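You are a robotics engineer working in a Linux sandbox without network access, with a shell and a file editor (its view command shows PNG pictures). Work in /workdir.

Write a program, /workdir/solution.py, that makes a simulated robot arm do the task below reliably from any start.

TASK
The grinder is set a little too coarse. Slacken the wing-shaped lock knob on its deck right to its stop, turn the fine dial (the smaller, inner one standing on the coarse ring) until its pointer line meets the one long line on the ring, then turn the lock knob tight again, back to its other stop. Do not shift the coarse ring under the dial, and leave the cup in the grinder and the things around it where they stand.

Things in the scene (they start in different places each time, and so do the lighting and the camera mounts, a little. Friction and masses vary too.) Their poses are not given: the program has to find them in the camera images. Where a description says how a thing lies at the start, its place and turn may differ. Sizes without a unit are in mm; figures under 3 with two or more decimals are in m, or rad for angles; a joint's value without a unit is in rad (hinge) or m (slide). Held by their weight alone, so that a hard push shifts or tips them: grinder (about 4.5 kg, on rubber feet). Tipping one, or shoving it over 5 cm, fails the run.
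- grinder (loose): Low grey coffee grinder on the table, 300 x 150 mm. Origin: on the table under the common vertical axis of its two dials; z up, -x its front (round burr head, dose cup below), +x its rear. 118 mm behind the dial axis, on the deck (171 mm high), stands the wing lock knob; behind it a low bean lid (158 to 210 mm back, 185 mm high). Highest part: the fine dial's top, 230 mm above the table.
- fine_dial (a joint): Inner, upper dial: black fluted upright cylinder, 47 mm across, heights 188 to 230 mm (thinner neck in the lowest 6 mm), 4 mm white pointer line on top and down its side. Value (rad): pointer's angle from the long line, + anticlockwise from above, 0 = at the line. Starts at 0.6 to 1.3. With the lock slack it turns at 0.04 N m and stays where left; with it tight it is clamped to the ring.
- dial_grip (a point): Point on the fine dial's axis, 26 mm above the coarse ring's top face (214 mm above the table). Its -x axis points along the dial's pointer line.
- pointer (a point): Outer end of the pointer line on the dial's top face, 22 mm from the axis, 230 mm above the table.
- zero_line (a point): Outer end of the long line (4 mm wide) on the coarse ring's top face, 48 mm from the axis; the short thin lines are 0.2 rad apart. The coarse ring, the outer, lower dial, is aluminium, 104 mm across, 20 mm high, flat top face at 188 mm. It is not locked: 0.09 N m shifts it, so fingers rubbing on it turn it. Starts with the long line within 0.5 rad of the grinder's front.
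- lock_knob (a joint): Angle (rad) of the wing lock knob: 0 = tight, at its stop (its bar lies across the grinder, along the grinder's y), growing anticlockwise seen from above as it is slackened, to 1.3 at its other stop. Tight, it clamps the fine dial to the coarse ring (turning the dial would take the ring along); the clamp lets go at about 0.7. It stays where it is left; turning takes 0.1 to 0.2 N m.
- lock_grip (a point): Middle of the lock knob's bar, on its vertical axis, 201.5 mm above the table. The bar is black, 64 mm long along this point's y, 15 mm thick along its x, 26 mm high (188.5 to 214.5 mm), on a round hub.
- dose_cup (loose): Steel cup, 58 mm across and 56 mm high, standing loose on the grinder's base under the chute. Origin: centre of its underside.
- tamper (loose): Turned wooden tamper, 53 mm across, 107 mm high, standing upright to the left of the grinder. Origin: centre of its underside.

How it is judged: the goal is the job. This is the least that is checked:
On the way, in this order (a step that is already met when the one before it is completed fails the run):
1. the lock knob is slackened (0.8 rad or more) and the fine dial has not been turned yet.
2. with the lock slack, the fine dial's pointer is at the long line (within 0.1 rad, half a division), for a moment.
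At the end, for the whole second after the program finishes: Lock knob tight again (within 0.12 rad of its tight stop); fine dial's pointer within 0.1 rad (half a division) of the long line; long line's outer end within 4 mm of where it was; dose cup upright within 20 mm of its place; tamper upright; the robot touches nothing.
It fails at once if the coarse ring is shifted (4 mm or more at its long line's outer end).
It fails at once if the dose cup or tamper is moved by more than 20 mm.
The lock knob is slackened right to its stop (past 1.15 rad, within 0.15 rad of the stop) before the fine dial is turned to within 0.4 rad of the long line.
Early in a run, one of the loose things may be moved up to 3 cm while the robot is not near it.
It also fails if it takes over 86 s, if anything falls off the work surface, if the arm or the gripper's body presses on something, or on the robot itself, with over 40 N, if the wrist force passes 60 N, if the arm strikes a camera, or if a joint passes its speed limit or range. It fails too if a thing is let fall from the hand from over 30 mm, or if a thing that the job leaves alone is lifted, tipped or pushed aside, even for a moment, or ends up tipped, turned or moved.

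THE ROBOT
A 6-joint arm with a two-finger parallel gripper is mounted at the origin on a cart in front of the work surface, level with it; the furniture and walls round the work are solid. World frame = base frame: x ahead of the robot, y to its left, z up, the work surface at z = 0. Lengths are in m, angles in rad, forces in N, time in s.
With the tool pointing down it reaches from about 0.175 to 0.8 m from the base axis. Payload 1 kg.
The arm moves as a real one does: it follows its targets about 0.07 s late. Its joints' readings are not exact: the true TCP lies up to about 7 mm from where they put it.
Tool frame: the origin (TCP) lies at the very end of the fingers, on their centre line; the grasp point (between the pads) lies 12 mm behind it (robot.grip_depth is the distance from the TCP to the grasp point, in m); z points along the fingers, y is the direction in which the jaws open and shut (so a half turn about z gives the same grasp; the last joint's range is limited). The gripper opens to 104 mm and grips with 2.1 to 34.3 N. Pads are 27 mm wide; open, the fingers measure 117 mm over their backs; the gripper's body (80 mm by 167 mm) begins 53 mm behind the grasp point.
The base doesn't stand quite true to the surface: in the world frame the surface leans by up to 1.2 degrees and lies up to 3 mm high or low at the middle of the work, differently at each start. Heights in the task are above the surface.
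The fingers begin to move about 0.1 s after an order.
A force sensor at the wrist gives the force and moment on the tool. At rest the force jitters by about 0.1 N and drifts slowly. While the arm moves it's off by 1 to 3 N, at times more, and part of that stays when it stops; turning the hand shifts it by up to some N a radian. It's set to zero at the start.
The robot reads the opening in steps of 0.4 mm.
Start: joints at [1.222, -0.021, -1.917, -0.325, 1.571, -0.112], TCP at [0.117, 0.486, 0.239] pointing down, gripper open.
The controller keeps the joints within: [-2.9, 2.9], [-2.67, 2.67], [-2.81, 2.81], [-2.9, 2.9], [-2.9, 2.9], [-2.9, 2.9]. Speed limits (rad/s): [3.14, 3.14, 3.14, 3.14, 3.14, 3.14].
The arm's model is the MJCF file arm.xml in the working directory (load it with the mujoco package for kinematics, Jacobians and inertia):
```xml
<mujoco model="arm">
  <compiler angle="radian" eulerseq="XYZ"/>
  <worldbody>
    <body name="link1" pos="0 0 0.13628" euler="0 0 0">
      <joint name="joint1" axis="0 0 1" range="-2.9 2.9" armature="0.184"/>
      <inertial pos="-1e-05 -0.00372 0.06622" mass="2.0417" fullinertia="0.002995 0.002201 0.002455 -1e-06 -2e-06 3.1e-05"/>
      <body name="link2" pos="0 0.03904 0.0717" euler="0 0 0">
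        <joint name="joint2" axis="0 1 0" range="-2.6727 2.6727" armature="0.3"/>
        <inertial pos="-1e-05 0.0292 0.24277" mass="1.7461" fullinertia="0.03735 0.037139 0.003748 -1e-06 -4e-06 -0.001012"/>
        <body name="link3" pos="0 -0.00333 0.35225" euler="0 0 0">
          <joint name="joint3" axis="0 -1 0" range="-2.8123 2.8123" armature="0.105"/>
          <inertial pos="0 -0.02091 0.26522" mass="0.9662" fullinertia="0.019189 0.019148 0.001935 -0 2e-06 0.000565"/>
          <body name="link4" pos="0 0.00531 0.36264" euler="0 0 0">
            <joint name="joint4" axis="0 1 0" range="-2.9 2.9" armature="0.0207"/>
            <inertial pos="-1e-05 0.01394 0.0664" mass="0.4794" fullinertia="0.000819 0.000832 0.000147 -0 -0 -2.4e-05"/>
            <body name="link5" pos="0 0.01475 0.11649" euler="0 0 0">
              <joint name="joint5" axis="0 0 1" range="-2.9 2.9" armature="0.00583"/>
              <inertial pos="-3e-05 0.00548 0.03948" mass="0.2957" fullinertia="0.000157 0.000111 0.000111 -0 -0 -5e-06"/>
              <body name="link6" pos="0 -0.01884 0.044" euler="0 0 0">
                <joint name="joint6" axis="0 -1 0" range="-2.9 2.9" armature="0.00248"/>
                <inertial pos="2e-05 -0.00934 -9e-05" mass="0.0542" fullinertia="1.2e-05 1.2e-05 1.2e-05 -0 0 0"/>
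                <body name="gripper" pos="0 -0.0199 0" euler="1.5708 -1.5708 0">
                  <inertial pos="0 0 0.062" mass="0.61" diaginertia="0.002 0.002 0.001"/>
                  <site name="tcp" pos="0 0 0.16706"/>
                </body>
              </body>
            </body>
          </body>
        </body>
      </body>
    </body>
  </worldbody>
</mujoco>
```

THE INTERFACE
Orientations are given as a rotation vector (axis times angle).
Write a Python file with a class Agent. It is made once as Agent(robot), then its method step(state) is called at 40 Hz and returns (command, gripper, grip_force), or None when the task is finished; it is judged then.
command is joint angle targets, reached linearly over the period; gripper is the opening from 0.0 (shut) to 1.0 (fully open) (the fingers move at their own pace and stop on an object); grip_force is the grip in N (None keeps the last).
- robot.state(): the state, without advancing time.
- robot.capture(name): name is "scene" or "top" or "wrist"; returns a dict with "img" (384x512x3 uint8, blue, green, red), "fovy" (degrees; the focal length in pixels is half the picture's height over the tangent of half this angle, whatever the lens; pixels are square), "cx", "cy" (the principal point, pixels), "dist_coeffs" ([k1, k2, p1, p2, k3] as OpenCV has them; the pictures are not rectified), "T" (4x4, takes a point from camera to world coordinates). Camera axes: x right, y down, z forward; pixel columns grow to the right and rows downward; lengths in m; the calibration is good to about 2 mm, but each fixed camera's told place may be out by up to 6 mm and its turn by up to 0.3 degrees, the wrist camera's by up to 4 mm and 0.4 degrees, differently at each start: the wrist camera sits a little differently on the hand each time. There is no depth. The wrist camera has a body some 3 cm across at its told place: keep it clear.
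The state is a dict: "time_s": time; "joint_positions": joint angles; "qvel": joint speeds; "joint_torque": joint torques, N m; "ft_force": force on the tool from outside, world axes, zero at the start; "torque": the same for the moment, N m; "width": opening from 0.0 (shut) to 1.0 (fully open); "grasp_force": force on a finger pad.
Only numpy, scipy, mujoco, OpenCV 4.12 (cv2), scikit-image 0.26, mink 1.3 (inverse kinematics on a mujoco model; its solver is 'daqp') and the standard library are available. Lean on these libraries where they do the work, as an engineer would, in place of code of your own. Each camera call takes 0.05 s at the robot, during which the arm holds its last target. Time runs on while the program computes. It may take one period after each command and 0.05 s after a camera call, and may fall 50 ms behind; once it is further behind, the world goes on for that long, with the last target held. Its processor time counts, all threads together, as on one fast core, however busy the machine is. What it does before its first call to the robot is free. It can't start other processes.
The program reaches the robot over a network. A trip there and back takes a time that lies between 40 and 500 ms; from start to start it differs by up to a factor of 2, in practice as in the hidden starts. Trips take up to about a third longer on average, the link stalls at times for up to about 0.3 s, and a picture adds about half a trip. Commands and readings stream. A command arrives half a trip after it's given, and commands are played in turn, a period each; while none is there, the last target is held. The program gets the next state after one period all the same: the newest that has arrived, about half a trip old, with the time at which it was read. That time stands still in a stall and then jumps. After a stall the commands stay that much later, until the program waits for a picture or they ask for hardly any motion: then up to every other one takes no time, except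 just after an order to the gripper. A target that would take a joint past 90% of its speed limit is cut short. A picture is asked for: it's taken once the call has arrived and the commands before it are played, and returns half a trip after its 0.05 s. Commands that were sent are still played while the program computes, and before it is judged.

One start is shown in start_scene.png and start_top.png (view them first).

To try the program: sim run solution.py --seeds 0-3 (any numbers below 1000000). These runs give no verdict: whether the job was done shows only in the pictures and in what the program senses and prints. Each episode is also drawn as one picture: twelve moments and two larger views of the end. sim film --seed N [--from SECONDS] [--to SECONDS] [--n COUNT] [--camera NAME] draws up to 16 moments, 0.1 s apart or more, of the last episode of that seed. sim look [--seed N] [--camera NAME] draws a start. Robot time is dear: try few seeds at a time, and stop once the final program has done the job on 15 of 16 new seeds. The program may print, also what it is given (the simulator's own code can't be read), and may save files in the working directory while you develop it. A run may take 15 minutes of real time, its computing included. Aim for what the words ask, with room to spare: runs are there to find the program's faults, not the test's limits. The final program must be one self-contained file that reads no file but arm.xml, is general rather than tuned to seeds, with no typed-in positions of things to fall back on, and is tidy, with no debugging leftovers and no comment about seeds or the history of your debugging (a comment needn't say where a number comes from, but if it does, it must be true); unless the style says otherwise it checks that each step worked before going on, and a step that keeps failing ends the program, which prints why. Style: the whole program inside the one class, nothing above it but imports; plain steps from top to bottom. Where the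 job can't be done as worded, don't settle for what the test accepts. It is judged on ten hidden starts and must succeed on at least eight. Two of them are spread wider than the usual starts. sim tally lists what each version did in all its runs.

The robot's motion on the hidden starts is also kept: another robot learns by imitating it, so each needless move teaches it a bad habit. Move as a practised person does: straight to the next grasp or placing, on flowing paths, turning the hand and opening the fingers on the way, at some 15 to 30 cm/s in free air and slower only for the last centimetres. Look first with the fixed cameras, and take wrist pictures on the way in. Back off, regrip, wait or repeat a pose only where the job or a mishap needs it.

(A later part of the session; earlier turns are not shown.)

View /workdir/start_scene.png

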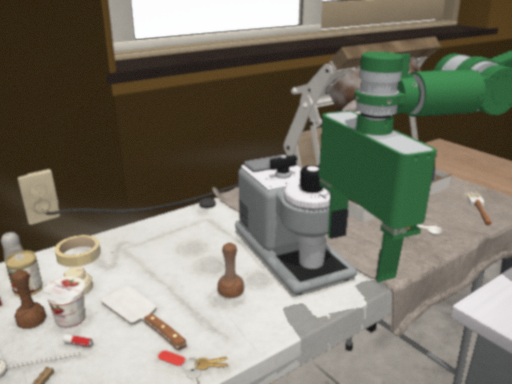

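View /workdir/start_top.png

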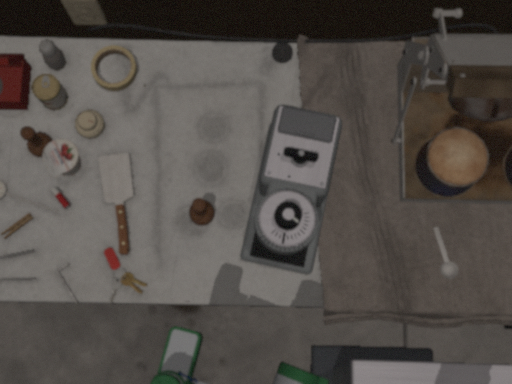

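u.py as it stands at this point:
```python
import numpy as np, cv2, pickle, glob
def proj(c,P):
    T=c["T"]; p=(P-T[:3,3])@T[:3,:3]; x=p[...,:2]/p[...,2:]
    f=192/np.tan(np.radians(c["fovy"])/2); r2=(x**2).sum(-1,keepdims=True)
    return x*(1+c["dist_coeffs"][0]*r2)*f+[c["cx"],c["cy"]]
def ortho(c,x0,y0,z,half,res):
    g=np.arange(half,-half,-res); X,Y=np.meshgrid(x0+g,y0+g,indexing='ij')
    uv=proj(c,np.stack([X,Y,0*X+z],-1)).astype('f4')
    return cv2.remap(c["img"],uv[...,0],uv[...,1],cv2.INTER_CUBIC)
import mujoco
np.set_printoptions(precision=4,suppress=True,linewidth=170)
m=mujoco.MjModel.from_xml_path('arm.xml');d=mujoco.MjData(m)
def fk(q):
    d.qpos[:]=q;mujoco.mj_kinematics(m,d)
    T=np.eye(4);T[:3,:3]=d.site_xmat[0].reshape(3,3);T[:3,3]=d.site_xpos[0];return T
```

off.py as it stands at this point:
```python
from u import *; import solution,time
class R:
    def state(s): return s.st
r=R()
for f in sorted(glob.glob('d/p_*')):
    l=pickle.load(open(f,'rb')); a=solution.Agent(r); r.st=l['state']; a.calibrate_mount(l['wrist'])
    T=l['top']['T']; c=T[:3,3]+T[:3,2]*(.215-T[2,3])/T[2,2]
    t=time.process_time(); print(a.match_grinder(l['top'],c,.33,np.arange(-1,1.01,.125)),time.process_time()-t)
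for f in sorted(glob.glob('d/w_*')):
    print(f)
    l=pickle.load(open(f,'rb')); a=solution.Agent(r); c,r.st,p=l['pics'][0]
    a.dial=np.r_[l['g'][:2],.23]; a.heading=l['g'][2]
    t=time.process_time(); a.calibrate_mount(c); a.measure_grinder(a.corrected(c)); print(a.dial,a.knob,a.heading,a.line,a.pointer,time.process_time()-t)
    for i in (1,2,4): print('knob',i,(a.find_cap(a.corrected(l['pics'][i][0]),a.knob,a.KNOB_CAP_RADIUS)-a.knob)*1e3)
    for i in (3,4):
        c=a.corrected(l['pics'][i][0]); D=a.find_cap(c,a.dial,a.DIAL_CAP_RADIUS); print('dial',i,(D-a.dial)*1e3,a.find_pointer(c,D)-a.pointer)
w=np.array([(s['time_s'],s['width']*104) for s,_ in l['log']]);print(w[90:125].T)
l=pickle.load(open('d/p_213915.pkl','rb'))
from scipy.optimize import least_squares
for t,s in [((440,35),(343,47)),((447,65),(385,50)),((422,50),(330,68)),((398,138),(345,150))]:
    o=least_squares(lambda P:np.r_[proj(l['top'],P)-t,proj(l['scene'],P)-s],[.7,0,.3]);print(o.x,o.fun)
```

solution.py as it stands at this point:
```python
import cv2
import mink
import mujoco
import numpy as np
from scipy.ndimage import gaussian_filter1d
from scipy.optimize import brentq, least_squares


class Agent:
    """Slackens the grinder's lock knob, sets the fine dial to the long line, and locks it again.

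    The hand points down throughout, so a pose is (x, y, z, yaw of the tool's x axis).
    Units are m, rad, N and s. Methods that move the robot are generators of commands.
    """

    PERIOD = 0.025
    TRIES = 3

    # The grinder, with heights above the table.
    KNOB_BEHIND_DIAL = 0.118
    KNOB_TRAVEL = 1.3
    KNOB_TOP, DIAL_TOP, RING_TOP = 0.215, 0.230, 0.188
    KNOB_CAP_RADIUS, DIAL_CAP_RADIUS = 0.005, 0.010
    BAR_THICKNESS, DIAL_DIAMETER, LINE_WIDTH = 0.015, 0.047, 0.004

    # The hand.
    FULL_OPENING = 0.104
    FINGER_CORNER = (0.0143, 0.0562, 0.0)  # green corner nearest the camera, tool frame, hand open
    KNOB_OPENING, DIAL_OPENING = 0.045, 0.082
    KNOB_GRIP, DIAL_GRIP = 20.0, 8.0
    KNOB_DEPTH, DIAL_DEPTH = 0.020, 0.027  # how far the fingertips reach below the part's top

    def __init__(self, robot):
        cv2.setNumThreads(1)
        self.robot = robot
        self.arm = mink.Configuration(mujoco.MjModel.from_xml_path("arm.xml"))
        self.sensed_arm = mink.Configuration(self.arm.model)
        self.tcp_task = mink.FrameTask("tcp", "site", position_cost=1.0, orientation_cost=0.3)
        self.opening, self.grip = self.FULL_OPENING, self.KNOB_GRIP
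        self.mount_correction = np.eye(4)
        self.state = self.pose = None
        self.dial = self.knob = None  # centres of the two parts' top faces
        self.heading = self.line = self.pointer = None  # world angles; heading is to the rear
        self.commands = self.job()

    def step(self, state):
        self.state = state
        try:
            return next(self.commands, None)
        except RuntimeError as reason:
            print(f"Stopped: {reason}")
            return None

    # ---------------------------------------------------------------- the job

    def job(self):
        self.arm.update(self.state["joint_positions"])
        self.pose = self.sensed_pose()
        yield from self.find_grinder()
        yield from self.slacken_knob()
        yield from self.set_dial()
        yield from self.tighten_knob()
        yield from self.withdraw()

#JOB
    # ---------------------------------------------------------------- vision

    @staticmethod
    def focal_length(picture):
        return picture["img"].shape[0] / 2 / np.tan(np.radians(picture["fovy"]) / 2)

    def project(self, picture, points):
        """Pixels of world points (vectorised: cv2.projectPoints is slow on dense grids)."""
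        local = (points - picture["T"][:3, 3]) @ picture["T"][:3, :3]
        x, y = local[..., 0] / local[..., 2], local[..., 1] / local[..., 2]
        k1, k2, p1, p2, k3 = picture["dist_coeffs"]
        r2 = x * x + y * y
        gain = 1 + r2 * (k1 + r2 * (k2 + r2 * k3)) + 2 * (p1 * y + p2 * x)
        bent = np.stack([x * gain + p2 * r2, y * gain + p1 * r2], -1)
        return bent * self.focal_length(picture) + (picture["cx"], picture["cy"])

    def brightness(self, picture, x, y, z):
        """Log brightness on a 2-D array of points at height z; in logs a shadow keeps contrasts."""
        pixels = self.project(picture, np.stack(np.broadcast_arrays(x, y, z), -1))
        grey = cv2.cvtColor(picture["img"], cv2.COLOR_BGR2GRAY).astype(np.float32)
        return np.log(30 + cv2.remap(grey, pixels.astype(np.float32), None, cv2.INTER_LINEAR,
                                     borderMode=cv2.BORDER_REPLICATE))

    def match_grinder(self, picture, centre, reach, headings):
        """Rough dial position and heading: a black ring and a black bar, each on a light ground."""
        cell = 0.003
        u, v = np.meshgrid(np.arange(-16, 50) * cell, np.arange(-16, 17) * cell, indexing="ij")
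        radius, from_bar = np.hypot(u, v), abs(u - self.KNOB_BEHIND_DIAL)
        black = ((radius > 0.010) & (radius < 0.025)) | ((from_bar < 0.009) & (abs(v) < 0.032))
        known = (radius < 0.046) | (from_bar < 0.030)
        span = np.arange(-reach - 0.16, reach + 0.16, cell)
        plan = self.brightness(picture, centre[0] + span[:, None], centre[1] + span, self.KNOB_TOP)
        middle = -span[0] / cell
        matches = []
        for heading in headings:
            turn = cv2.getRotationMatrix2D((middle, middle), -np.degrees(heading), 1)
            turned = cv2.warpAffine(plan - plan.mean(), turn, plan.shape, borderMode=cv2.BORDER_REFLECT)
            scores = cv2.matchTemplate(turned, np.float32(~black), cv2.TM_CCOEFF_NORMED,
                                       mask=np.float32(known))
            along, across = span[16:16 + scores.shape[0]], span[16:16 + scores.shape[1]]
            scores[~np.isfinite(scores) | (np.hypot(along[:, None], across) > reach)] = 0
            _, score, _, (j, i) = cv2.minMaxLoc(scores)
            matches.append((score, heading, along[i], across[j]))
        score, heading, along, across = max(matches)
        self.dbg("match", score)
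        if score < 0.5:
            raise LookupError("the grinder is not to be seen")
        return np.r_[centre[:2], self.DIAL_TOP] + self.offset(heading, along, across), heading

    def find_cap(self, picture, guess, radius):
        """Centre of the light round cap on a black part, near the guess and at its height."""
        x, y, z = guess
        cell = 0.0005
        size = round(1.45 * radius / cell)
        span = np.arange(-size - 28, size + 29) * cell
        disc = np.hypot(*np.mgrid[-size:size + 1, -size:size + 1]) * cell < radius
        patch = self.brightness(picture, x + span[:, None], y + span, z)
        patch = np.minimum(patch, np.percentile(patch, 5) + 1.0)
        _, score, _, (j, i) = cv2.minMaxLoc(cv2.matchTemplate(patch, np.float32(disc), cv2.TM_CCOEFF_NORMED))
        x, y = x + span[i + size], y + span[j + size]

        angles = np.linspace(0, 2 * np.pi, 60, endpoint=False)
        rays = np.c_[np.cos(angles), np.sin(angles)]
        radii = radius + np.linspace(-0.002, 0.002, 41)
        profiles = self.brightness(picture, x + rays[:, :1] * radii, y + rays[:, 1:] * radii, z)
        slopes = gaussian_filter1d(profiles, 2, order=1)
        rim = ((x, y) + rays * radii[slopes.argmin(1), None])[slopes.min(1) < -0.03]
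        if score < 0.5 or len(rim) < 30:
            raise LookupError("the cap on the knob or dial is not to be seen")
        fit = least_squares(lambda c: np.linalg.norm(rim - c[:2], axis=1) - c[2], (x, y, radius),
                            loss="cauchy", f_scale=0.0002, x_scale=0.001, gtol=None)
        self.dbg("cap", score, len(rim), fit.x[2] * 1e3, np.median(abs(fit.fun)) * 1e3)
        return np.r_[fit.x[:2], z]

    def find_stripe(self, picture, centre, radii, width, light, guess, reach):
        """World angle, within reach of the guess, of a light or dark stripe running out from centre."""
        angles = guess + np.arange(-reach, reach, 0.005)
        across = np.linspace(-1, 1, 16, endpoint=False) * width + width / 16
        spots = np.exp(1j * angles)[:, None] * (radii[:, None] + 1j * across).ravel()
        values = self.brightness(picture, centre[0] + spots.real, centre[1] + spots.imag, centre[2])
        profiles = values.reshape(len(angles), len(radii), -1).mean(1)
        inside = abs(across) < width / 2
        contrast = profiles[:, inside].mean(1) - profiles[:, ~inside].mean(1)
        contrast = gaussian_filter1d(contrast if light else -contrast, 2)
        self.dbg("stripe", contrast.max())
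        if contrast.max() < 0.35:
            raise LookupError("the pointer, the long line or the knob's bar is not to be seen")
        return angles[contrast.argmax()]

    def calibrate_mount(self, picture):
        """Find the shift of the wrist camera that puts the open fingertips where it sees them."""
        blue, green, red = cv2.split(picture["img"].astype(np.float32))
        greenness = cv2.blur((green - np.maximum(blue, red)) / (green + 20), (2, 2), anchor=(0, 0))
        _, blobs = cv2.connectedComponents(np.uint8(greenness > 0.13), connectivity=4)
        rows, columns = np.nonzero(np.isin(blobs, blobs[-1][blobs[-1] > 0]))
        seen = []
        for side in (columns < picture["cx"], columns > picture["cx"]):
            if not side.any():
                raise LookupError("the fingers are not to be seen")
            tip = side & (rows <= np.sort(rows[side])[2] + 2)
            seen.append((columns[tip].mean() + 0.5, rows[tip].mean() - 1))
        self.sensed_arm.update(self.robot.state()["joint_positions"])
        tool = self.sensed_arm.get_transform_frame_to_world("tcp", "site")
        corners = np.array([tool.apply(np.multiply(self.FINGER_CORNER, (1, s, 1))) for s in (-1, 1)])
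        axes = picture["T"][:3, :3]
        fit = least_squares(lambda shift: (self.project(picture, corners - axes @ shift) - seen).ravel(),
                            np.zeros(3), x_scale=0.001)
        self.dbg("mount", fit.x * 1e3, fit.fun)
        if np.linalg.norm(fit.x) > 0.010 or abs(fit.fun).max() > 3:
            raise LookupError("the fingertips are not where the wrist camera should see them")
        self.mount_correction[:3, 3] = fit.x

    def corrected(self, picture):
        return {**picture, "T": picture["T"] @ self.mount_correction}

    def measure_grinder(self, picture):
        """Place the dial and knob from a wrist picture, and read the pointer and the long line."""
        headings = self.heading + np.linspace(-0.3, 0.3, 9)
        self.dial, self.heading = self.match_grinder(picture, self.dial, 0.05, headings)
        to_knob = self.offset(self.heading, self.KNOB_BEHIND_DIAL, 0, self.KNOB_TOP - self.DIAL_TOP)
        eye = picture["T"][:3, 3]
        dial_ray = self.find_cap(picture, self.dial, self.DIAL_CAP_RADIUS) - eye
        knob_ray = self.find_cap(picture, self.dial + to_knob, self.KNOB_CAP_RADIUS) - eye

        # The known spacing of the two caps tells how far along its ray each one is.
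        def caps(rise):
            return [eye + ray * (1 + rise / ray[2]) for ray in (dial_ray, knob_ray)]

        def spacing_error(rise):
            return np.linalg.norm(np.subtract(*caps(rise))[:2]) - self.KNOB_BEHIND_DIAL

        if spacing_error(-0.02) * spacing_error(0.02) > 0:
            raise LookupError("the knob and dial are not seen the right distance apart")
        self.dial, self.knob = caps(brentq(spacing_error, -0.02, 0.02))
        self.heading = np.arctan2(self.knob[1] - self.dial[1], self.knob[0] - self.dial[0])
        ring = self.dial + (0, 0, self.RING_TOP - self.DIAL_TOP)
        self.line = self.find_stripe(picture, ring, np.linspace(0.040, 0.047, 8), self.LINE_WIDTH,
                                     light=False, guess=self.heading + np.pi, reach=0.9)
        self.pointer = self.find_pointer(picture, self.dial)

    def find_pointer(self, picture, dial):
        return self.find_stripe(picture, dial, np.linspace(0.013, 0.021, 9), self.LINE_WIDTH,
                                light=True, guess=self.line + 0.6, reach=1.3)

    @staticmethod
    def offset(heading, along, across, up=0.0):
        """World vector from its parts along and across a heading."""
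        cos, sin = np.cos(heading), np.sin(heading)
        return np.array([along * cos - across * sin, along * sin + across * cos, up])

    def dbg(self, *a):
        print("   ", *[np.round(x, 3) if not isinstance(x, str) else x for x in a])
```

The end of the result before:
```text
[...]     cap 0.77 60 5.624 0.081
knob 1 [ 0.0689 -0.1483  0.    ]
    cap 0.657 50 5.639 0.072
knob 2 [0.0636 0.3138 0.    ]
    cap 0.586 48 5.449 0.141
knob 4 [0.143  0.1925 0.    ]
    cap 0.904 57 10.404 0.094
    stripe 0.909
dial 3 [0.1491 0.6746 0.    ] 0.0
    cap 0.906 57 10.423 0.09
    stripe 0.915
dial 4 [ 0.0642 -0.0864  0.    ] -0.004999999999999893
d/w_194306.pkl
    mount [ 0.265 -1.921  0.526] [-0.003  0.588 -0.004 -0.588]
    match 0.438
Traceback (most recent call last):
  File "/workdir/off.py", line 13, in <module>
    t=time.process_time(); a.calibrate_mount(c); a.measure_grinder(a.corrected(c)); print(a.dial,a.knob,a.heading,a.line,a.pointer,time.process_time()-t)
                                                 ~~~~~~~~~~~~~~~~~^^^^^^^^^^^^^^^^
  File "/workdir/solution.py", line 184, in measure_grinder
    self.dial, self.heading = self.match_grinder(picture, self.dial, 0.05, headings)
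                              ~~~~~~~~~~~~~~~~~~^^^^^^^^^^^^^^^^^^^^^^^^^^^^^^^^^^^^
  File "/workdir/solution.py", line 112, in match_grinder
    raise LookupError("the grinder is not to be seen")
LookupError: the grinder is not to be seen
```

```bash
cd /workdir; python - <<'E'
s=open('solution.py').read()
a=s.index('    def find_cap'); b=s.index('        angles = np.linspace(0, 2 * np.pi, 60')
s=s[:a]+'''    def find_cap(self, picture, guess, reach, shape):
        """Centre of the light round cap on a black part, near the guess and at its height."""
        (x, y, z), (radius, black_along, black_across) = guess, shape
        cell = 0.001
        size = round(black_across / cell)
        u, v = np.mgrid[-size:size + 1, -size:size + 1] * cell
        local = (u + 1j * v) * np.exp(-1j * self.heading)
        known = np.hypot(local.real / black_along, local.imag / black_across) < 1
        span = np.arange(-size - round(reach / cell), size + round(reach / cell) + 1) * cell
        patch = self.brightness(picture, x + span[:, None], y + span, z)
        patch = np.minimum(patch - np.percentile(patch, 3), 1.0)
        scores = cv2.matchTemplate(patch, np.float32(abs(local) < radius), cv2.TM_CCOEFF, mask=np.float32(known))
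        _, _, _, (j, i) = cv2.minMaxLoc(scores)
        x, y = x + span[i + size], y + span[j + size]
        best = scores[i, j]; scores[max(i-6,0):i+7,max(j-6,0):j+7]=0; self.dbg("second", scores.max() / best)

'''+s[b:]
s=s.replace('if score < 0.5 or len(rim) < 30','if len(rim) < 30').replace('"cap", score,','"cap",')
s=s.replace('''        return np.r_[fit.x[:2], z]''','''        if abs(fit.x[2] - radius) > 0.0015 or np.median(abs(fit.fun)) > 0.0004:
            raise LookupError("what was taken for the cap on the knob or dial has the wrong shape")
        return np.r_[fit.x[:2], z]''')
s=s.replace('''    KNOB_CAP_RADIUS, DIAL_CAP_RADIUS = 0.005, 0.010
''','''    # Each top has a light cap: its radius, and the black round it along and across the grinder.
    KNOB_CAP, DIAL_CAP = (0.0055, 0.0075, 0.026), (0.0104, 0.021, 0.021)
''')
a=s.index('        headings = self.heading + np.lins'); b=s.index('        # The known spacing')
s=s[:a]+'''        to_knob = self.offset(self.heading, self.KNOB_BEHIND_DIAL, 0, self.KNOB_TOP - self.DIAL_TOP)
        self.dial = self.find_cap(picture, self.dial, 0.05, self.DIAL_CAP)
        self.knob = self.find_cap(picture, self.dial + to_knob, 0.025, self.KNOB_CAP)
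        eye = picture["T"][:3, 3]
        rays = (self.dial - eye, self.knob - eye)

'''+s[b:]
s=s.replace('for ray in (dial_ray, knob_ray)','for ray in rays')
open('solution.py','w').write(s)
s=open('off.py').read()
s=s.replace("    for i in (1,2,4)","    b=solution.Agent(r);b.FINGER_CORNER=np.array(b.FINGER_CORNER)-[0,.052*.4995,0];r.st=l['pics'][1][1];b.calibrate_mount(l['pics'][1][0])\n    for i in (1,2,4)")
open('off.py','w').write(s)
E
python off.py | tail -n +25
```

```text
d/w_185780.pkl
    mount [ 1.13  -0.001  3.458] [ 0.003 -0.524  0.002  0.524]
    second 0.492
    cap 56 10.035 0.083
    second 0.702
    cap 46 5.413 0.136
    stripe 0.761
    stripe 0.857
[0.3853 0.3043 0.2212] [0.4888 0.3611 0.2062] 0.5019461174884515 3.4285387710782453 4.483538771078208 0.02254556799999996
    mount [ 0.961 -0.054  4.297] [ 0.    -0.036  0.     0.036]
Traceback (most recent call last):
  File "/workdir/off.py", line 15, in <module>
    for i in (1,2,4): print('knob',i,(a.find_cap(a.corrected(l['pics'][i][0]),a.knob,a.KNOB_CAP_RADIUS)-a.knob)*1e3)
                                                                                     ^^^^^^^^^^^^^^^^^
AttributeError: 'Agent' object has no attribute 'KNOB_CAP_RADIUS'
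```

```bash
cd /workdir; sed -i 's/a.KNOB_CAP_RADIUS/.01,a.KNOB_CAP/;s/a.DIAL_CAP_RADIUS/.01,a.DIAL_CAP/' off.py; python off.py | tail -n +25
```

```text
d/w_185780.pkl
    mount [ 1.13  -0.001  3.458] [ 0.003 -0.524  0.002  0.524]
    second 0.492
    cap 56 10.035 0.083
    second 0.702
    cap 46 5.413 0.136
    stripe 0.761
    stripe 0.857
[0.3853 0.3043 0.2212] [0.4888 0.3611 0.2062] 0.5019461174884515 3.4285387710782453 4.483538771078208 0.034164753000000214
    mount [ 0.961 -0.054  4.297] [ 0.    -0.036  0.     0.036]
    second 0.291
    cap 60 5.634 0.105
knob 1 [ 0.0762 -0.1456  0.    ]
    second 0.296
    cap 48 5.636 0.069
knob 2 [0.0668 0.279  0.    ]
    second 0.312
    cap 47 5.452 0.128
knob 4 [0.1599 0.1795 0.    ]
    second 0.47
    cap 57 10.381 0.086
    stripe 0.909
dial 3 [0.137  0.6608 0.    ] 0.0
    second 0.472
    cap 57 10.428 0.083
    stripe 0.915
dial 4 [ 0.0651 -0.0996  0.    ] -0.004999999999999893
d/w_194306.pkl
    mount [ 0.265 -1.921  0.526] [-0.003  0.588 -0.004 -0.588]
    second 0.86
    cap 57 10.035 0.099
    second 0.729
    cap 49 5.244 0.079
    stripe 0.891
    stripe 1.035
[0.5071 0.1742 0.2202] [0.6232 0.195  0.2052] 0.1773958847497341 3.7789885383395285 4.86898853833949 0.019151077000000072
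    mount [ 0.366 -2.328  1.633] [-0.001  0.432 -0.001 -0.432]
    second 0.271
    cap 60 5.576 0.084
knob 1 [0.1284 0.4816 0.    ]
    second 0.321
    cap 48 5.62 0.082
knob 2 [-0.132   0.3111  0.    ]
    second 0.324
    cap 48 5.462 0.118
knob 4 [0.147  0.0104 0.    ]
    second 0.438
    cap 57 10.574 0.085
    stripe 1.022
dial 3 [-0.3347 -0.2929  0.    ] 0.0
    second 0.996
    cap 56 10.477 0.082
    stripe 1.091
dial 4 [-0.0127 -0.0232  0.    ] 0.0
d/w_237021.pkl
    mount [ 4.227 -0.833  2.61 ] [ 0.    -0.003  0.     0.003]
    second 0.5
    cap 57 10.104 0.132
    second 0.92
    cap 48 5.293 0.109
    stripe 0.699
    stripe 0.84
[0.4665 0.2955 0.2199] [0.5838 0.3081 0.2049] 0.10678403147362325 2.8983766850634165 3.768376685063383 0.022534019000000072
    mount [ 3.658 -1.786  2.697] [ 0.    -0.088  0.     0.088]
    second 0.185
    cap 60 5.534 0.057
knob 1 [-0.0039 -0.1175  0.    ]
    second 0.279
    cap 60 5.481 0.071
knob 2 [-0.2414 -0.7704  0.    ]
    second 0.302
    cap 47 5.54 0.089
knob 4 [-0.2754 -0.1341  0.    ]
    second 0.46
    cap 59 10.613 0.1
    stripe 0.753
dial 3 [-1.0011 -1.5466  0.    ] 0.004999999999999893
    second 0.42
    cap 57 10.646 0.095
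    stripe 0.97
dial 4 [-0.254  -0.0574  0.    ] 0.0
[[  2.8917   2.9167   2.95     3.1833   3.2      3.225    3.25     3.2667   3.2917   3.3333   3.3583   3.3833   3.4083   3.4167   3.425    3.45     3.5      3.525
    3.5583   3.575    3.6      3.625    3.65     3.6833   3.7      3.7167   3.7583   3.775    3.8      3.825    3.85     3.875    3.9083   3.9333   3.9583]
 [103.8917 103.8917 103.8917 103.8917 103.8917 103.8917 103.8917 103.8917 103.8917 103.8917 103.8917 101.982   97.7805  96.2526  94.3429  88.2316  75.2451  68.3699
   60.3489  57.6752  55.3835  53.8556  53.0917  52.7098  52.3278  52.3278  51.9459  51.9459  51.9459  51.9459  51.9459  51.9459  51.9459  51.9459  51.9459]]
[0.6443 0.0341 0.3954] [ 20.13    19.1328 -42.2441  -2.3075]
[0.5808 0.0141 0.3921] [ 27.5904  28.4646 -59.2063  -2.4027]
[0.6431 0.054  0.348 ] [ 17.4127  16.2983 -34.9416  -2.0063]
[0.5462 0.0626 0.1644] [ 13.5989  13.9123 -24.9863  -1.1046]
```

```bash
cd /workdir; python - <<'E'
s=open('solution.py').read()
a=s.index('    def find_cap'); b=s.index('        angles = np.linspace(0, 2 * np.pi, 60')
s=s[:a]+'''    def find_cap(self, picture, guess, reach, radius):
        """Centre of the light round cap on a black part, near the guess and at its height."""
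        # Roughly: the circle all round which the brightness rises inwards.
        x, y, z = guess
        cell = 0.001
        size = round(radius / cell) + 2
        span = np.arange(-size - round(reach / cell), size + round(reach / cell) + 1) * cell
        patch = cv2.GaussianBlur(self.brightness(picture, x + span[:, None], y + span, z), (0, 0), 0.8)
        slope = np.dstack(np.gradient(patch))
        slope /= np.linalg.norm(slope, axis=2, keepdims=True) + 0.05
        inwards = -np.dstack(np.mgrid[-size:size + 1, -size:size + 1]) * cell
        inwards *= abs(np.linalg.norm(inwards, axis=2, keepdims=True) - radius) < 0.7 * cell
        scores = cv2.matchTemplate(slope, np.float32(inwards), cv2.TM_CCORR)
        _, _, _, (j, i) = cv2.minMaxLoc(scores)
        x, y = x + span[i + size], y + span[j + size]
        best = scores[i, j]; scores[max(i-4,0):i+5,max(j-4,0):j+5]=0; self.dbg("second", scores.max() / best)

        # Finely: a circle through the steepest point of each ray.
'''+s[b:]
s=s.replace('''    # Each top has a light cap: its radius, and the black round it along and across the grinder.
    KNOB_CAP, DIAL_CAP = (0.0055, 0.0075, 0.026), (0.0104, 0.021, 0.021)
''','''    KNOB_CAP, DIAL_CAP = 0.0055, 0.0104  # radii of the light caps in the middle of their tops
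''')
open('solution.py','w').write(s)
from u import *
l=pickle.load(open('d/p_194306.pkl','rb'))
g=lambda z:(255*(z/255)**.7).astype('u1')
cv2.imwrite('a.png',g(np.hstack([cv2.resize(l['top']['img'][:220,312:],None,fx=4,fy=4,interpolation=2),cv2.resize(l['scene']['img'][:220,250:450],None,fx=4,fy=4,interpolation=2)])))
E
python off.py | grep -E "second|^knob|^dial" | xargs
```

View /workdir/a.png

```text
second 0.557 second 0.969
Traceback (most recent call last):
  File "/workdir/off.py", line 13, in <module>
    t=time.process_time(); a.calibrate_mount(c); a.measure_grinder(a.corrected(c)); print(a.dial,a.knob,a.heading,a.line,a.pointer,time.process_time()-t)
                                                 ~~~~~~~~~~~~~~~~~^^^^^^^^^^^^^^^^
  File "/workdir/solution.py", line 193, in measure_grinder
    self.knob = self.find_cap(picture, self.dial + to_knob, 0.025, self.KNOB_CAP)
                ~~~~~~~~~~~~~^^^^^^^^^^^^^^^^^^^^^^^^^^^^^^^^^^^^^^^^^^^^^^^^^^^^
  File "/workdir/solution.py", line 140, in find_cap
    raise LookupError("the cap on the knob or dial is not to be seen")
LookupError: the cap on the knob or dial is not to be seen
```

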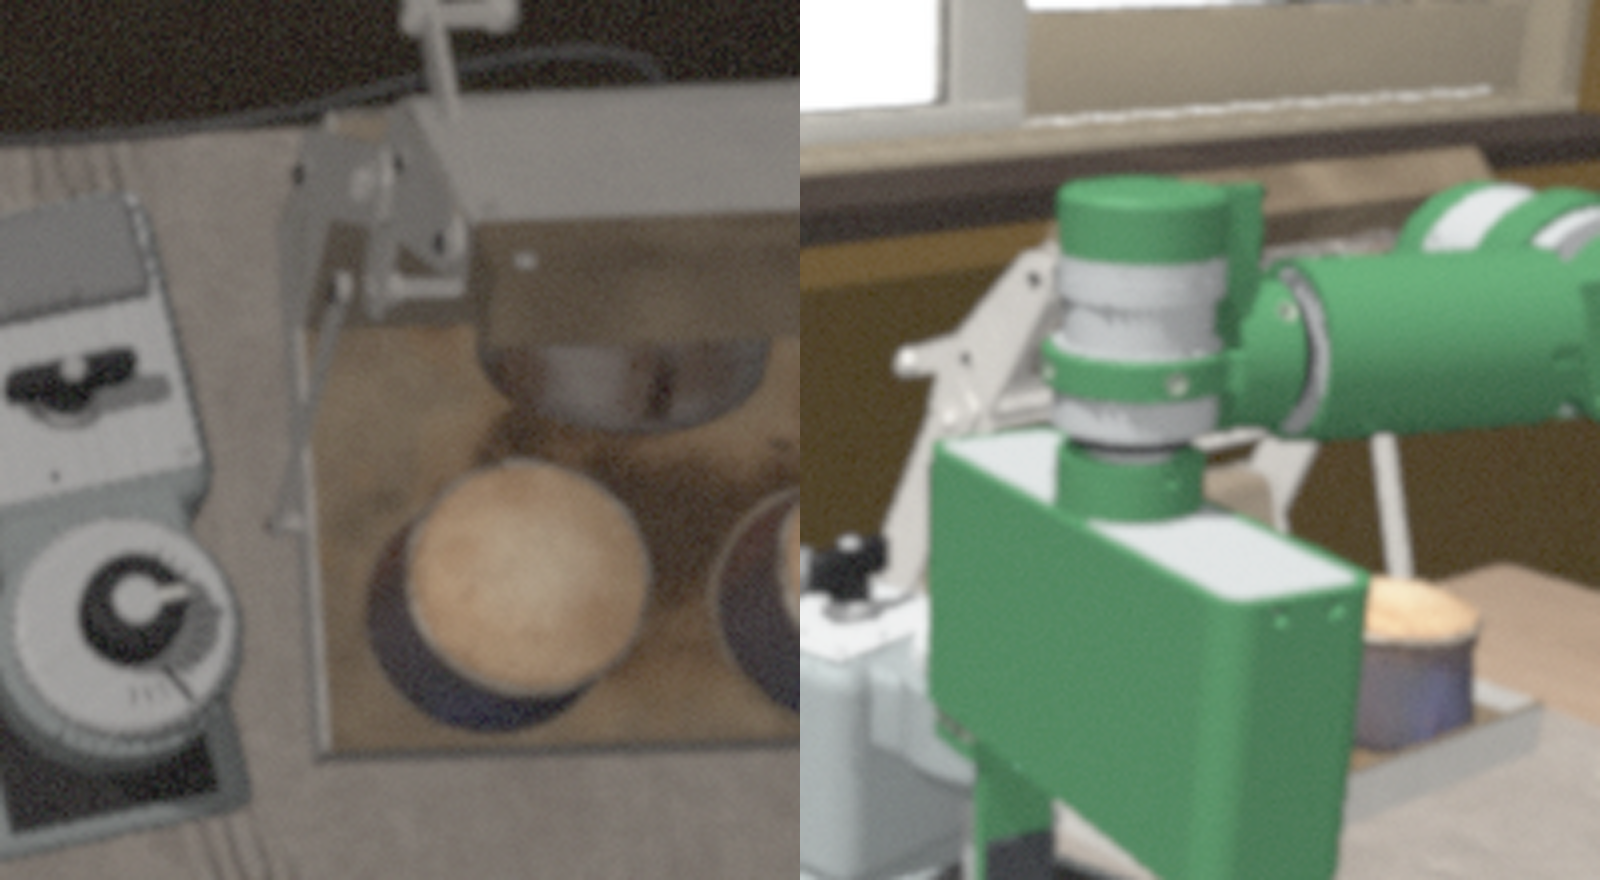

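```bash
cd /workdir; python - <<'E'
s=open('solution.py').read()
a=s.index('        # Roughly: the circle'); b=s.index('        radii = radius + np.lin')
s=s[:a]+'''        x, y, z = guess
        angles = np.linspace(0, 2 * np.pi, 60, endpoint=False)
        rays = np.c_[np.cos(angles), np.sin(angles)]

        # Roughly: the circle all round which the brightness falls straight outwards.
        cell = 0.0007
        border, half = round(radius / cell), round(reach / cell)
        span = np.arange(-border - half, border + half + 1) * cell
        patch = cv2.GaussianBlur(self.brightness(picture, x + span[:, None], y + span, z), (0, 0), 1.0)
        slope = np.array(np.gradient(patch))
        steepness = np.hypot(*slope) + 1e-6
        slope, weight = slope / steepness, np.minimum(steepness, 0.12)
        votes = np.zeros((2 * half + 1, 2 * half + 1), np.float32)
        for ray in np.float32(rays):
            i, j = border + np.round(ray * radius / cell).astype(int)
            window = np.s_[i:i + len(votes), j:j + len(votes)]
            outwards = -ray[0] * slope[0][window] - ray[1] * slope[1][window]
            votes += weight[window] * np.maximum(outwards - 0.9, 0)
        _, _, _, (j, i) = cv2.minMaxLoc(votes)
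        x, y = x + span[border + i], y + span[border + j]
        best = votes[i, j]; votes[max(i-4,0):i+5,max(j-4,0):j+5]=0; self.dbg("second", votes.max() / best)

        # Finely: a circle through the steepest point of each ray.
'''+s[b:]
open('solution.py','w').write(s)
from u import *
from scipy.optimize import least_squares
l=pickle.load(open('d/p_194306.pkl','rb'))
for t,s in [((421.6,60.3),(308.1,69.1)),((411.1,40.3),(291.1,89.1)),((330.3,91.5),(262,135.6))]:
    o=least_squares(lambda P:np.r_[proj(l['top'],P)-t,proj(l['scene'],P)-s],[.7,0,.3]);print(o.x,o.fun)
E
python off.py | grep -E "second|^knob|^dial" | xargs
```

```text
[0.6324 0.0547 0.3398] [ 0.4703  0.4178 -0.8923 -0.099 ]
[0.6932 0.0558 0.2813] [ 0.5317  0.4504 -0.9861 -0.1169]
[0.6318 0.1946 0.202 ] [ 0.3804  0.2993 -0.6001 -0.0777]
second 0.34 second 0.506 second 0.204 knob 1 [ 0.0756 -0.1246 0. ] second 0.114 knob 2 [0.069 0.2913 0. ] second 0.341 knob 4 [0.1731 0.2016 0. ] second 0.193 dial 3 [0.1316 0.5875 0. ] -0.004999999999999893 second 0.308 dial 4 [ 0.0706 -0.113 0. ] -0.004999999999999893 second 0.368 second 0.467 second 0.11 knob 1 [0.1159 0.4646 0. ] second 0.217 knob 2 [-0.1335 0.2968 0. ] second 0.39 knob 4 [0.1258 0.0068 0. ] second 0.259 dial 3 [-0.3395 -0.3268 0. ] 0.004999999999999893 second 0.289 dial 4 [ 0.015 -0.0186 0. ] 0.0 second 0.353 second 0.386 second 0.092 knob 1 [-0.0081 -0.0822 0. ] second 0.1 knob 2 [-0.252 -0.7404 0. ] second 0.326 knob 4 [-0.2916 -0.1292 0. ] second 0.195 dial 3 [-1.0295 -1.555 0. ] 0.0 second 0.231 dial 4 [-0.2587 -0.0397 0. ] 0.0
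```

```bash
cd /workdir; python - <<'E'
s=open('solution.py').read()
a=s.index('    def __init__'); b=s.index('    # ---------------------------------------------------------------- vision')
s=s[:a]+'''    # Motion. A pace is (m/s, rad/s).
    FREE, NEAR, FEELING = (0.25, 1.6), (0.08, 1.2), (0.02, 0.25)
    CLEARANCE = 0.018  # of the fingertips over a part's top
    BUMP_FORCE, STOP_TORQUE = 20.0, 0.3

    def __init__(self, robot):
        cv2.setNumThreads(1)
        self.robot = robot
        self.arm = mink.Configuration(mujoco.MjModel.from_xml_path("arm.xml"))
        self.sensed_arm = mink.Configuration(self.arm.model)
        self.tcp_task = mink.FrameTask("tcp", "site", position_cost=1.0, orientation_cost=0.3)
        self.mount_correction = np.eye(4)
        self.state = self.pose = None
        self.grip = self.KNOB_GRIP
        self.dial = self.knob = None  # centres of the two parts' top faces
        self.heading = self.line = self.pointer = None  # world angles; heading is to the rear
        self.side = None  # the hand's yaw from the heading when it holds the tight knob
        self.knob_angle = 0.0
        self.commands = self.job()

    def step(self, state):
        self.state = state
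        return next(self.commands, None)

    # ---------------------------------------------------------------- the job

    def job(self):
        """Take the steps in turn. A step that finds it has not worked raises RuntimeError."""
        self.arm.update(self.state["joint_positions"])
        tool = self.sensed_tool(self.state)
        self.pose = np.r_[tool.translation(), tool.rotation().compute_yaw_radians(), self.FULL_OPENING]
        handling = (self.slacken_knob, self.set_dial, self.tighten_knob)
        for step in (self.find_grinder, self.inspect_grinder, *handling):
            for attempt in range(self.TRIES):
                try:
                    if attempt and step != self.find_grinder:
                        yield from self.back_off()
                    if attempt and step in handling:
                        yield from self.inspect_grinder()
                    yield from step()
                    break
                except RuntimeError as reason:
                    print(f"{step.__name__}, try {attempt + 1}: {reason}")
            else:
                print(f"Stopped: {step.__name__} keeps failing.")
                if step in handling:
                    yield from self.back_off()
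                return
        error = self.pointer - self.line
        outcome = "Done" if abs(error) < 2 * self.POINTER_TOLERANCE else "The dial has slipped"
        print(f"{outcome}: the lock is tight, the pointer is {error:+.3f} rad from the long line.")

    def find_grinder(self):
        """Before moving: calibrate the wrist camera, and find the grinder from above."""
        yield self.command()
        self.calibrate_mount(self.robot.capture("wrist"))
        self.dial, self.heading = self.match_grinder(self.robot.capture("top"))

        # Of the two ways round to hold the knob, take the nearer if the last joint can make the turn.
        knob = self.dial + self.offset(self.heading, self.KNOB_BEHIND_DIAL, 0)
        trial = mink.Configuration(self.arm.model, self.arm.q)
        slack = np.r_[knob, self.heading + np.pi / 2 + self.KNOB_TRAVEL, 0]
        for pose in np.linspace(self.pose, slack, 12):
            self.solve(trial, pose)
        self.side = np.pi / 2 if trial.q[5] > self.arm.model.jnt_range[5, 0] + 0.22 else -np.pi / 2

    def inspect_grinder(self):
        """On the way to the knob, take a wrist picture where the dial does not hide the long line."""
        spot = self.dial + self.offset(self.heading, 0.03, -0.015 * np.sign(self.side), 0.06)
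        yield from self.move((np.r_[spot, self.heading + self.side, self.FULL_OPENING], self.FREE))
        self.measure_grinder((yield from self.look()))

    def slacken_knob(self):
        yield from self.take_knob()
        yield from self.turn_knob_to_stop(self.KNOB_TRAVEL, direction=1)
        yield from self.release(self.DIAL_OPENING)

    def set_dial(self):
        # Coming from the slack knob, the open fingers pass either side of the dial with no lift.
        hold = np.r_[self.dial - (0, 0, self.DIAL_DEPTH), self.knob_yaw(), self.DIAL_OPENING]
        above = hold.copy()
        above[2] = np.clip(self.pose[2], hold[2], self.dial[2] + self.CLEARANCE)
        yield from self.move((above, self.FREE), (hold, self.NEAR))
        yield from self.grasp(self.DIAL_DIAMETER, self.DIAL_GRIP)
        for _ in range(self.TRIES):
            yield from self.move((self.pose + (0, 0, 0, self.line - self.pointer, 0), self.NEAR))
            self.read_pointer((yield from self.look()))
            if abs(self.pointer - self.line) < self.POINTER_TOLERANCE:
                break
        else:
            raise RuntimeError("the pointer does not come to the long line")
        yield from self.release(self.DIAL_OPENING)

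    def tighten_knob(self):
        yield from self.take_knob()
        yield from self.turn_knob_to_stop(0.0, direction=-1)
        yield from self.release(self.KNOB_OPENING)

        # Lift clear, and see that the bar and the pointer stayed where they were put.
        yield from self.move((self.pose + (0, 0, 0.09, 0, 0), self.FREE))
        picture = yield from self.look()
        self.read_pointer(picture)
        self.read_knob(picture)
        if abs(self.knob_angle) > self.KNOB_TOLERANCE:
            raise RuntimeError(f"the knob stands {self.knob_angle:.2f} rad from its tight stop")

    # ---------------------------------------------------------------- handling

    def knob_yaw(self):
        return self.heading + self.side + self.knob_angle

    def take_knob(self):
        """Rise clear of the dial if need be, come down over the bar and grip it."""
        clear = self.pose.copy()
        clear[2] = max(clear[2], self.dial[2] + self.CLEARANCE)
        above = np.r_[self.knob + (0, 0, self.CLEARANCE), self.knob_yaw(), self.KNOB_OPENING]
        hold = above - (0, 0, self.CLEARANCE + self.KNOB_DEPTH, 0, 0)
        yield from self.move((clear, self.FREE), (above, self.FREE), (hold, self.NEAR))
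        yield from self.grasp(self.BAR_THICKNESS, self.KNOB_GRIP)

    def turn_knob_to_stop(self, stop, direction):
        """Turn the held knob, slowly at the last, until the wrist feels the stop."""
        yaw = self.heading + self.side + stop
        nearly, beyond = self.pose.copy(), self.pose.copy()
        nearly[3], beyond[3] = yaw - direction * 0.06, yaw + direction * 0.12

        def blocked():
            return -direction * self.state["torque"][2] > self.STOP_TORQUE

        felt = yield from self.move((nearly, self.NEAR), (beyond, self.FEELING), until=blocked)
        hand = self.sensed_tool(self.state).rotation().compute_yaw_radians()
        self.knob_angle = np.clip(stop + np.angle(np.exp(1j * (hand - yaw))), 0, self.KNOB_TRAVEL)
        self.dbg("stop", np.angle(np.exp(1j * (hand - yaw))))
        if not felt:
            raise RuntimeError("the knob's stop was not felt")
        if abs(self.knob_angle - stop) > self.KNOB_TOLERANCE:
            raise RuntimeError(f"the knob sticks at {self.knob_angle:.2f} rad")

    def grasp(self, thickness, force):
        self.pose[4], self.grip = 0.0, force
        for _ in range(80):
            yield self.command()
            if self.state["grasp_force"] > 0.7 * force and abs(self.gap() - thickness) < 0.003:
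                return
        raise RuntimeError(f"the fingers shut to {self.gap() * 1000:.0f} mm, not {thickness * 1000:.0f} mm")

    def release(self, opening):
        """Open the fingers, and go on as soon as they are off the part."""
        free = min(self.gap() + 0.006, opening - 0.002)
        self.pose[4] = opening
        for _ in range(80):
            yield self.command()
            if self.gap() > free:
                return
        raise RuntimeError("the fingers do not open")

    def back_off(self):
        """After a failed step: let go and rise straight up."""
        yield from self.release(max(self.gap(), self.DIAL_OPENING))
        yield from self.move((self.pose + (0, 0, 0.05, 0, 0), self.NEAR), guarded=False)

    def gap(self):
        return self.state["width"] * self.FULL_OPENING

    # ---------------------------------------------------------------- motion

    def move(self, *legs, until=None, guarded=True):
        """Flow through (pose, pace) legs with rounded corners. True if `until` ended the move."""
        poses, times = [self.pose], [0.0]
        for pose, (speed, turn_rate) in legs:
            change = pose - poses[-1]
            times.append(times[-1] + max(np.linalg.norm(change[:3]) / speed, abs(change[3]) / turn_rate, 1e-3))
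            poses.append(pose)
        window = np.hanning(17)
        lead = len(window) // 2 * self.PERIOD
        ticks = np.arange(self.PERIOD - lead, times[-1] + lead, self.PERIOD)
        path = np.column_stack([np.interp(ticks, times, values) for values in np.transpose(poses)])
        for self.pose in convolve1d(path, window / window.sum(), axis=0, mode="nearest"):
            yield self.command()
            if guarded and np.linalg.norm(self.state["ft_force"]) > self.BUMP_FORCE:
                raise RuntimeError("the hand pushes against something")
            if until and until():
                return True
        return False

    def command(self):
        self.solve(self.arm, self.pose)
        return self.arm.q, self.pose[4] / self.FULL_OPENING, self.grip

    def solve(self, arm, pose):
        """Bring an arm model's joints to a nearby pose."""
        rotation = mink.SO3.from_rpy_radians(np.pi, 0, pose[3])
        self.tcp_task.set_target(mink.SE3.from_rotation_and_translation(rotation, pose[:3]))
        for _ in range(3):
            arm.integrate_inplace(mink.solve_ik(arm, [self.tcp_task], 1.0, "daqp", damping=1e-6), 1.0)

    def sensed_tool(self, state):
        self.sensed_arm.update(state["joint_positions"])
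        return self.sensed_arm.get_transform_frame_to_world("tcp", "site")

'''+s[b:]
s=s.replace("import gaussian_filter1d","import convolve1d, gaussian_filter1d").replace("LookupError","RuntimeError")
s=s.replace("(x, y, z, yaw of the tool's x axis)","(x, y, z, yaw of the tool's x axis, opening)")
s=s.replace("    TRIES = 3\n","    TRIES = 3\n    POINTER_TOLERANCE, KNOB_TOLERANCE = 0.04, 0.08\n")
a=s.index('    def corrected'); b=s.index('    def measure_grinder')
s=s[:a]+'''    def look(self):
        """Let the arm catch up with its target, and take a wrist picture."""
        for _ in range(3):
            yield self.command()
        picture = self.robot.capture("wrist")
        return {**picture, "T": picture["T"] @ self.mount_correction}

'''+s[b:]
a=s.index('        self.pointer = self.find_pointer'); b=s.index('    @staticmethod\n    def offset')
s=s[:a]+'''        self.read_pointer(picture)

    def read_pointer(self, picture):
        centre = self.find_cap(picture, self.dial, 0.01, self.DIAL_CAP)
        self.pointer = self.find_stripe(picture, centre, np.linspace(0.013, 0.021, 9), self.LINE_WIDTH,
                                        light=True, guess=self.line + 0.6, reach=1.3)

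    def read_knob(self, picture):
        """The bar's angle, from a picture that looks along it; its rounded top is widest lower down."""
        centre = self.find_cap(picture, self.knob, 0.01, self.KNOB_CAP) - (0, 0, self.BAR_THICKNESS / 2)
        wings = np.outer((-1, 1), np.linspace(0.018, 0.026, 5)).ravel()
        tight = self.heading + np.pi / 2
        self.knob_angle = self.find_stripe(picture, centre, wings, self.BAR_THICKNESS,
                                           light=False, guess=tight + 0.6, reach=0.9) - tight

'''+s[b:]
s=s.replace('def match_grinder(self, picture, centre, reach, headings):','def match_grinder(self, picture):')
s=s.replace('''        cell = 0.003
''','''        cell, reach = 0.003, 0.3
        eye, gaze = picture["T"][:3, 3], picture["T"][:3, 2]
        centre = eye + gaze * (self.KNOB_TOP - eye[2]) / gaze[2]
''').replace("for heading in headings:","for heading in np.linspace(-1.1, 1.1, 23):")
open('solution.py','w').write(s)
E
cat > devtail.py <<'E'

import pickle
Base=Agent
class Rec:
    def __init__(s,r): s.r=r; s.pics=[]
    def state(s): return s.r.state()
    def capture(s,n):
        c=s.r.capture(n); s.pics.append((n,c,s.r.state())); return c
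class Agent(Base):
    def __init__(s,r):
        super().__init__(Rec(r)); s.log=[]
    def dbg(s,*a):
        if a[0] in("stop","mount","match"): print("   ", *[np.round(x, 3) if not isinstance(x, str) else x for x in a])
    def read_pointer(s,p):
        super().read_pointer(p); print("  ptr",round(s.pointer-s.line,3),"t",s.state["time_s"])
    def step(s,st):
        r=super().step(st)
        if r: s.log.append((st,s.pose.copy()))
        else:
            tag=int(s.robot.pics[1][1]['T'][0,3]*1e6); print("tag",tag)
            pickle.dump(dict(pics=s.robot.pics,log=s.log),open(f"d/r_{tag}.pkl","wb"))
        return r
    def job(s):
        yield from super().job()
        old=(s.dial,s.heading,s.line); print("  knob",round(s.knob_angle,3),"side",round(s.side,1),s.dial.round(4),round(s.heading,3),"line",round(s.line-s.heading-np.pi,3))
        yield from s.move((np.r_[s.dial+s.offset(s.heading,.02,0,.06),s.heading+s.side*(1.4 if s.side>0 else 1.2),.104],s.FREE))
        s.measure_grinder((yield from s.look()))
        print("  moved",((s.dial-old[0])*1e3).round(1),round(s.heading-old[1],3),round(s.line-old[2],3))
        if TOUCH:
            p=np.r_[s.knob+(0,0,.03),s.pose[3],0.002]
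            yield from s.move((p,s.FREE),(p-(0,0,.016,0,0),s.NEAR))
            for _ in range(10): yield s.command()
            f0=s.state["ft_force"][2]
            yield from s.move((p-(0,0,.04,0,0),(.005,1)),until=lambda:s.state["ft_force"][2]-f0>2.5)
            print("  touch",(s.sensed_tool(s.state).translation()[2]-s.knob[2])*1e3)
            yield from s.move((p,s.NEAR),guarded=False)
E
(cat solution.py devtail.py; echo TOUCH=1) > dev.py; sim run dev.py --seeds 1-3
cat > pl.py <<'E'
from u import *; import sys
l=pickle.load(open(sys.argv[1],'rb'))
for st,p in l['log'][int(sys.argv[2]):int(sys.argv[3]):int(sys.argv[4])]:
    T=fk(st['joint_positions']);print(f"{st['time_s']:.2f} cmd",p.round(3),f"z {T[2,3]:.3f} yaw {np.arctan2(T[1,0],T[0,0]):.3f} w {st['width']*104:.1f} g {st['grasp_force']:.1f}",st['ft_force'].round(1),st['torque'][2].round(3))
E
```

```text
seed 1: stopped at 15.87 s: the program stopped with an error, or used up its computing time (15.87 s, 0.36 s of it while the program computed)
  peaks (forces smoothed over 0.04 s; joint_speed as a share of its limit): {'wrist_N': 12.32, 'joint_speed': 0.56}
  printed:
    Traceback (most recent call last):
      File "/workdir/dev.py", line 429, in step
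        r=super().step(st)
      File "/workdir/dev.py", line 56, in step
        return next(self.commands, None)
      File "/workdir/dev.py", line 439, in job
        s.measure_grinder((yield from s.look()))
        ~~~~~~~~~~~~~~~~~^^^^^^^^^^^^^^^^^^^^^^^
      File "/workdir/dev.py", line 372, in measure_grinder
        self.knob = self.find_cap(picture, self.dial + to_knob, 0.025, self.KNOB_CAP)
                    ~~~~~~~~~~~~~^^^^^^^^^^^^^^^^^^^^^^^^^^^^^^^^^^^^^^^^^^^^^^^^^^^^
      File "/workdir/dev.py", line 315, in find_cap
        raise RuntimeError("the cap on the knob or dial is not to be seen")
    RuntimeError: the cap on the knob or dial is not to be seen
        mount [ 3.023 -2.123  2.932] [-0.002  0.353 -0.002 -0.352]
        match 0.727
      ptr 0.875 t 2.8917
        stop -0.005
      ptr 0.01 t 9.2083
        stop -0.022
      ptr 0.015 t 14.4667
    Done: the lock is tight, the pointer is +0.015 rad from the long line.
      knob -0.015 side 1.6 [0.4658 0.2935 0.219 ] 0.125 line -0.36
seed 2: ran (25.43 s, 0.36 s of it while the program computed)
  peaks (forces smoothed over 0.04 s; joint_speed as a share of its limit): {'wrist_N': 10.54, 'joint_speed': 0.53}
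  printed:
        mount [ 0.622 -2.921  1.006] [-0.002  0.312 -0.001 -0.311]
        match 0.729
      ptr 1.095 t 3.2583
        stop 0.009
      ptr 0.005 t 10.1167
        stop -0.002
      ptr 0.01 t 15.45
    Done: the lock is tight, the pointer is +0.010 rad from the long line.
      knob 0.0 side -1.6 [0.5069 0.1732 0.2194] 0.178 line 0.455
      ptr 0.02 t 16.5167
      moved [ 0.7 -5.5 16. ] -0.057 -0.017
      touch -9.385340132152503
    tag 194306
seed 3: ran (24.44 s, 0.35 s of it while the program computed)
  peaks (forces smoothed over 0.04 s; joint_speed as a share of its limit): {'wrist_N': 10.07, 'joint_speed': 0.53}
  printed:
        mount [ 1.526 -0.543  3.746] [ 0.002 -0.269  0.001  0.269]
        match 0.818
      ptr 1.055 t 2.65
        stop 0.002
      ptr 0.02 t 8.9667
        stop -0.007
      ptr 0.015 t 14.3417
    Done: the lock is tight, the pointer is +0.015 rad from the long line.
      knob -0.005 side -1.6 [0.3851 0.3038 0.2207] 0.5 line -0.215
      ptr 0.03 t 15.3833
      moved [ 2.1 -5.2 16.4] -0.057 -0.017
      touch -9.93300771422026
    tag 185780
seed 1 drawn, picture: /workdir/pics/film_14_1.png
seed 2 drawn, picture: /workdir/pics/film_14_2.png
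seed 3 drawn, picture: /workdir/pics/film_14_3.png
3 run
```

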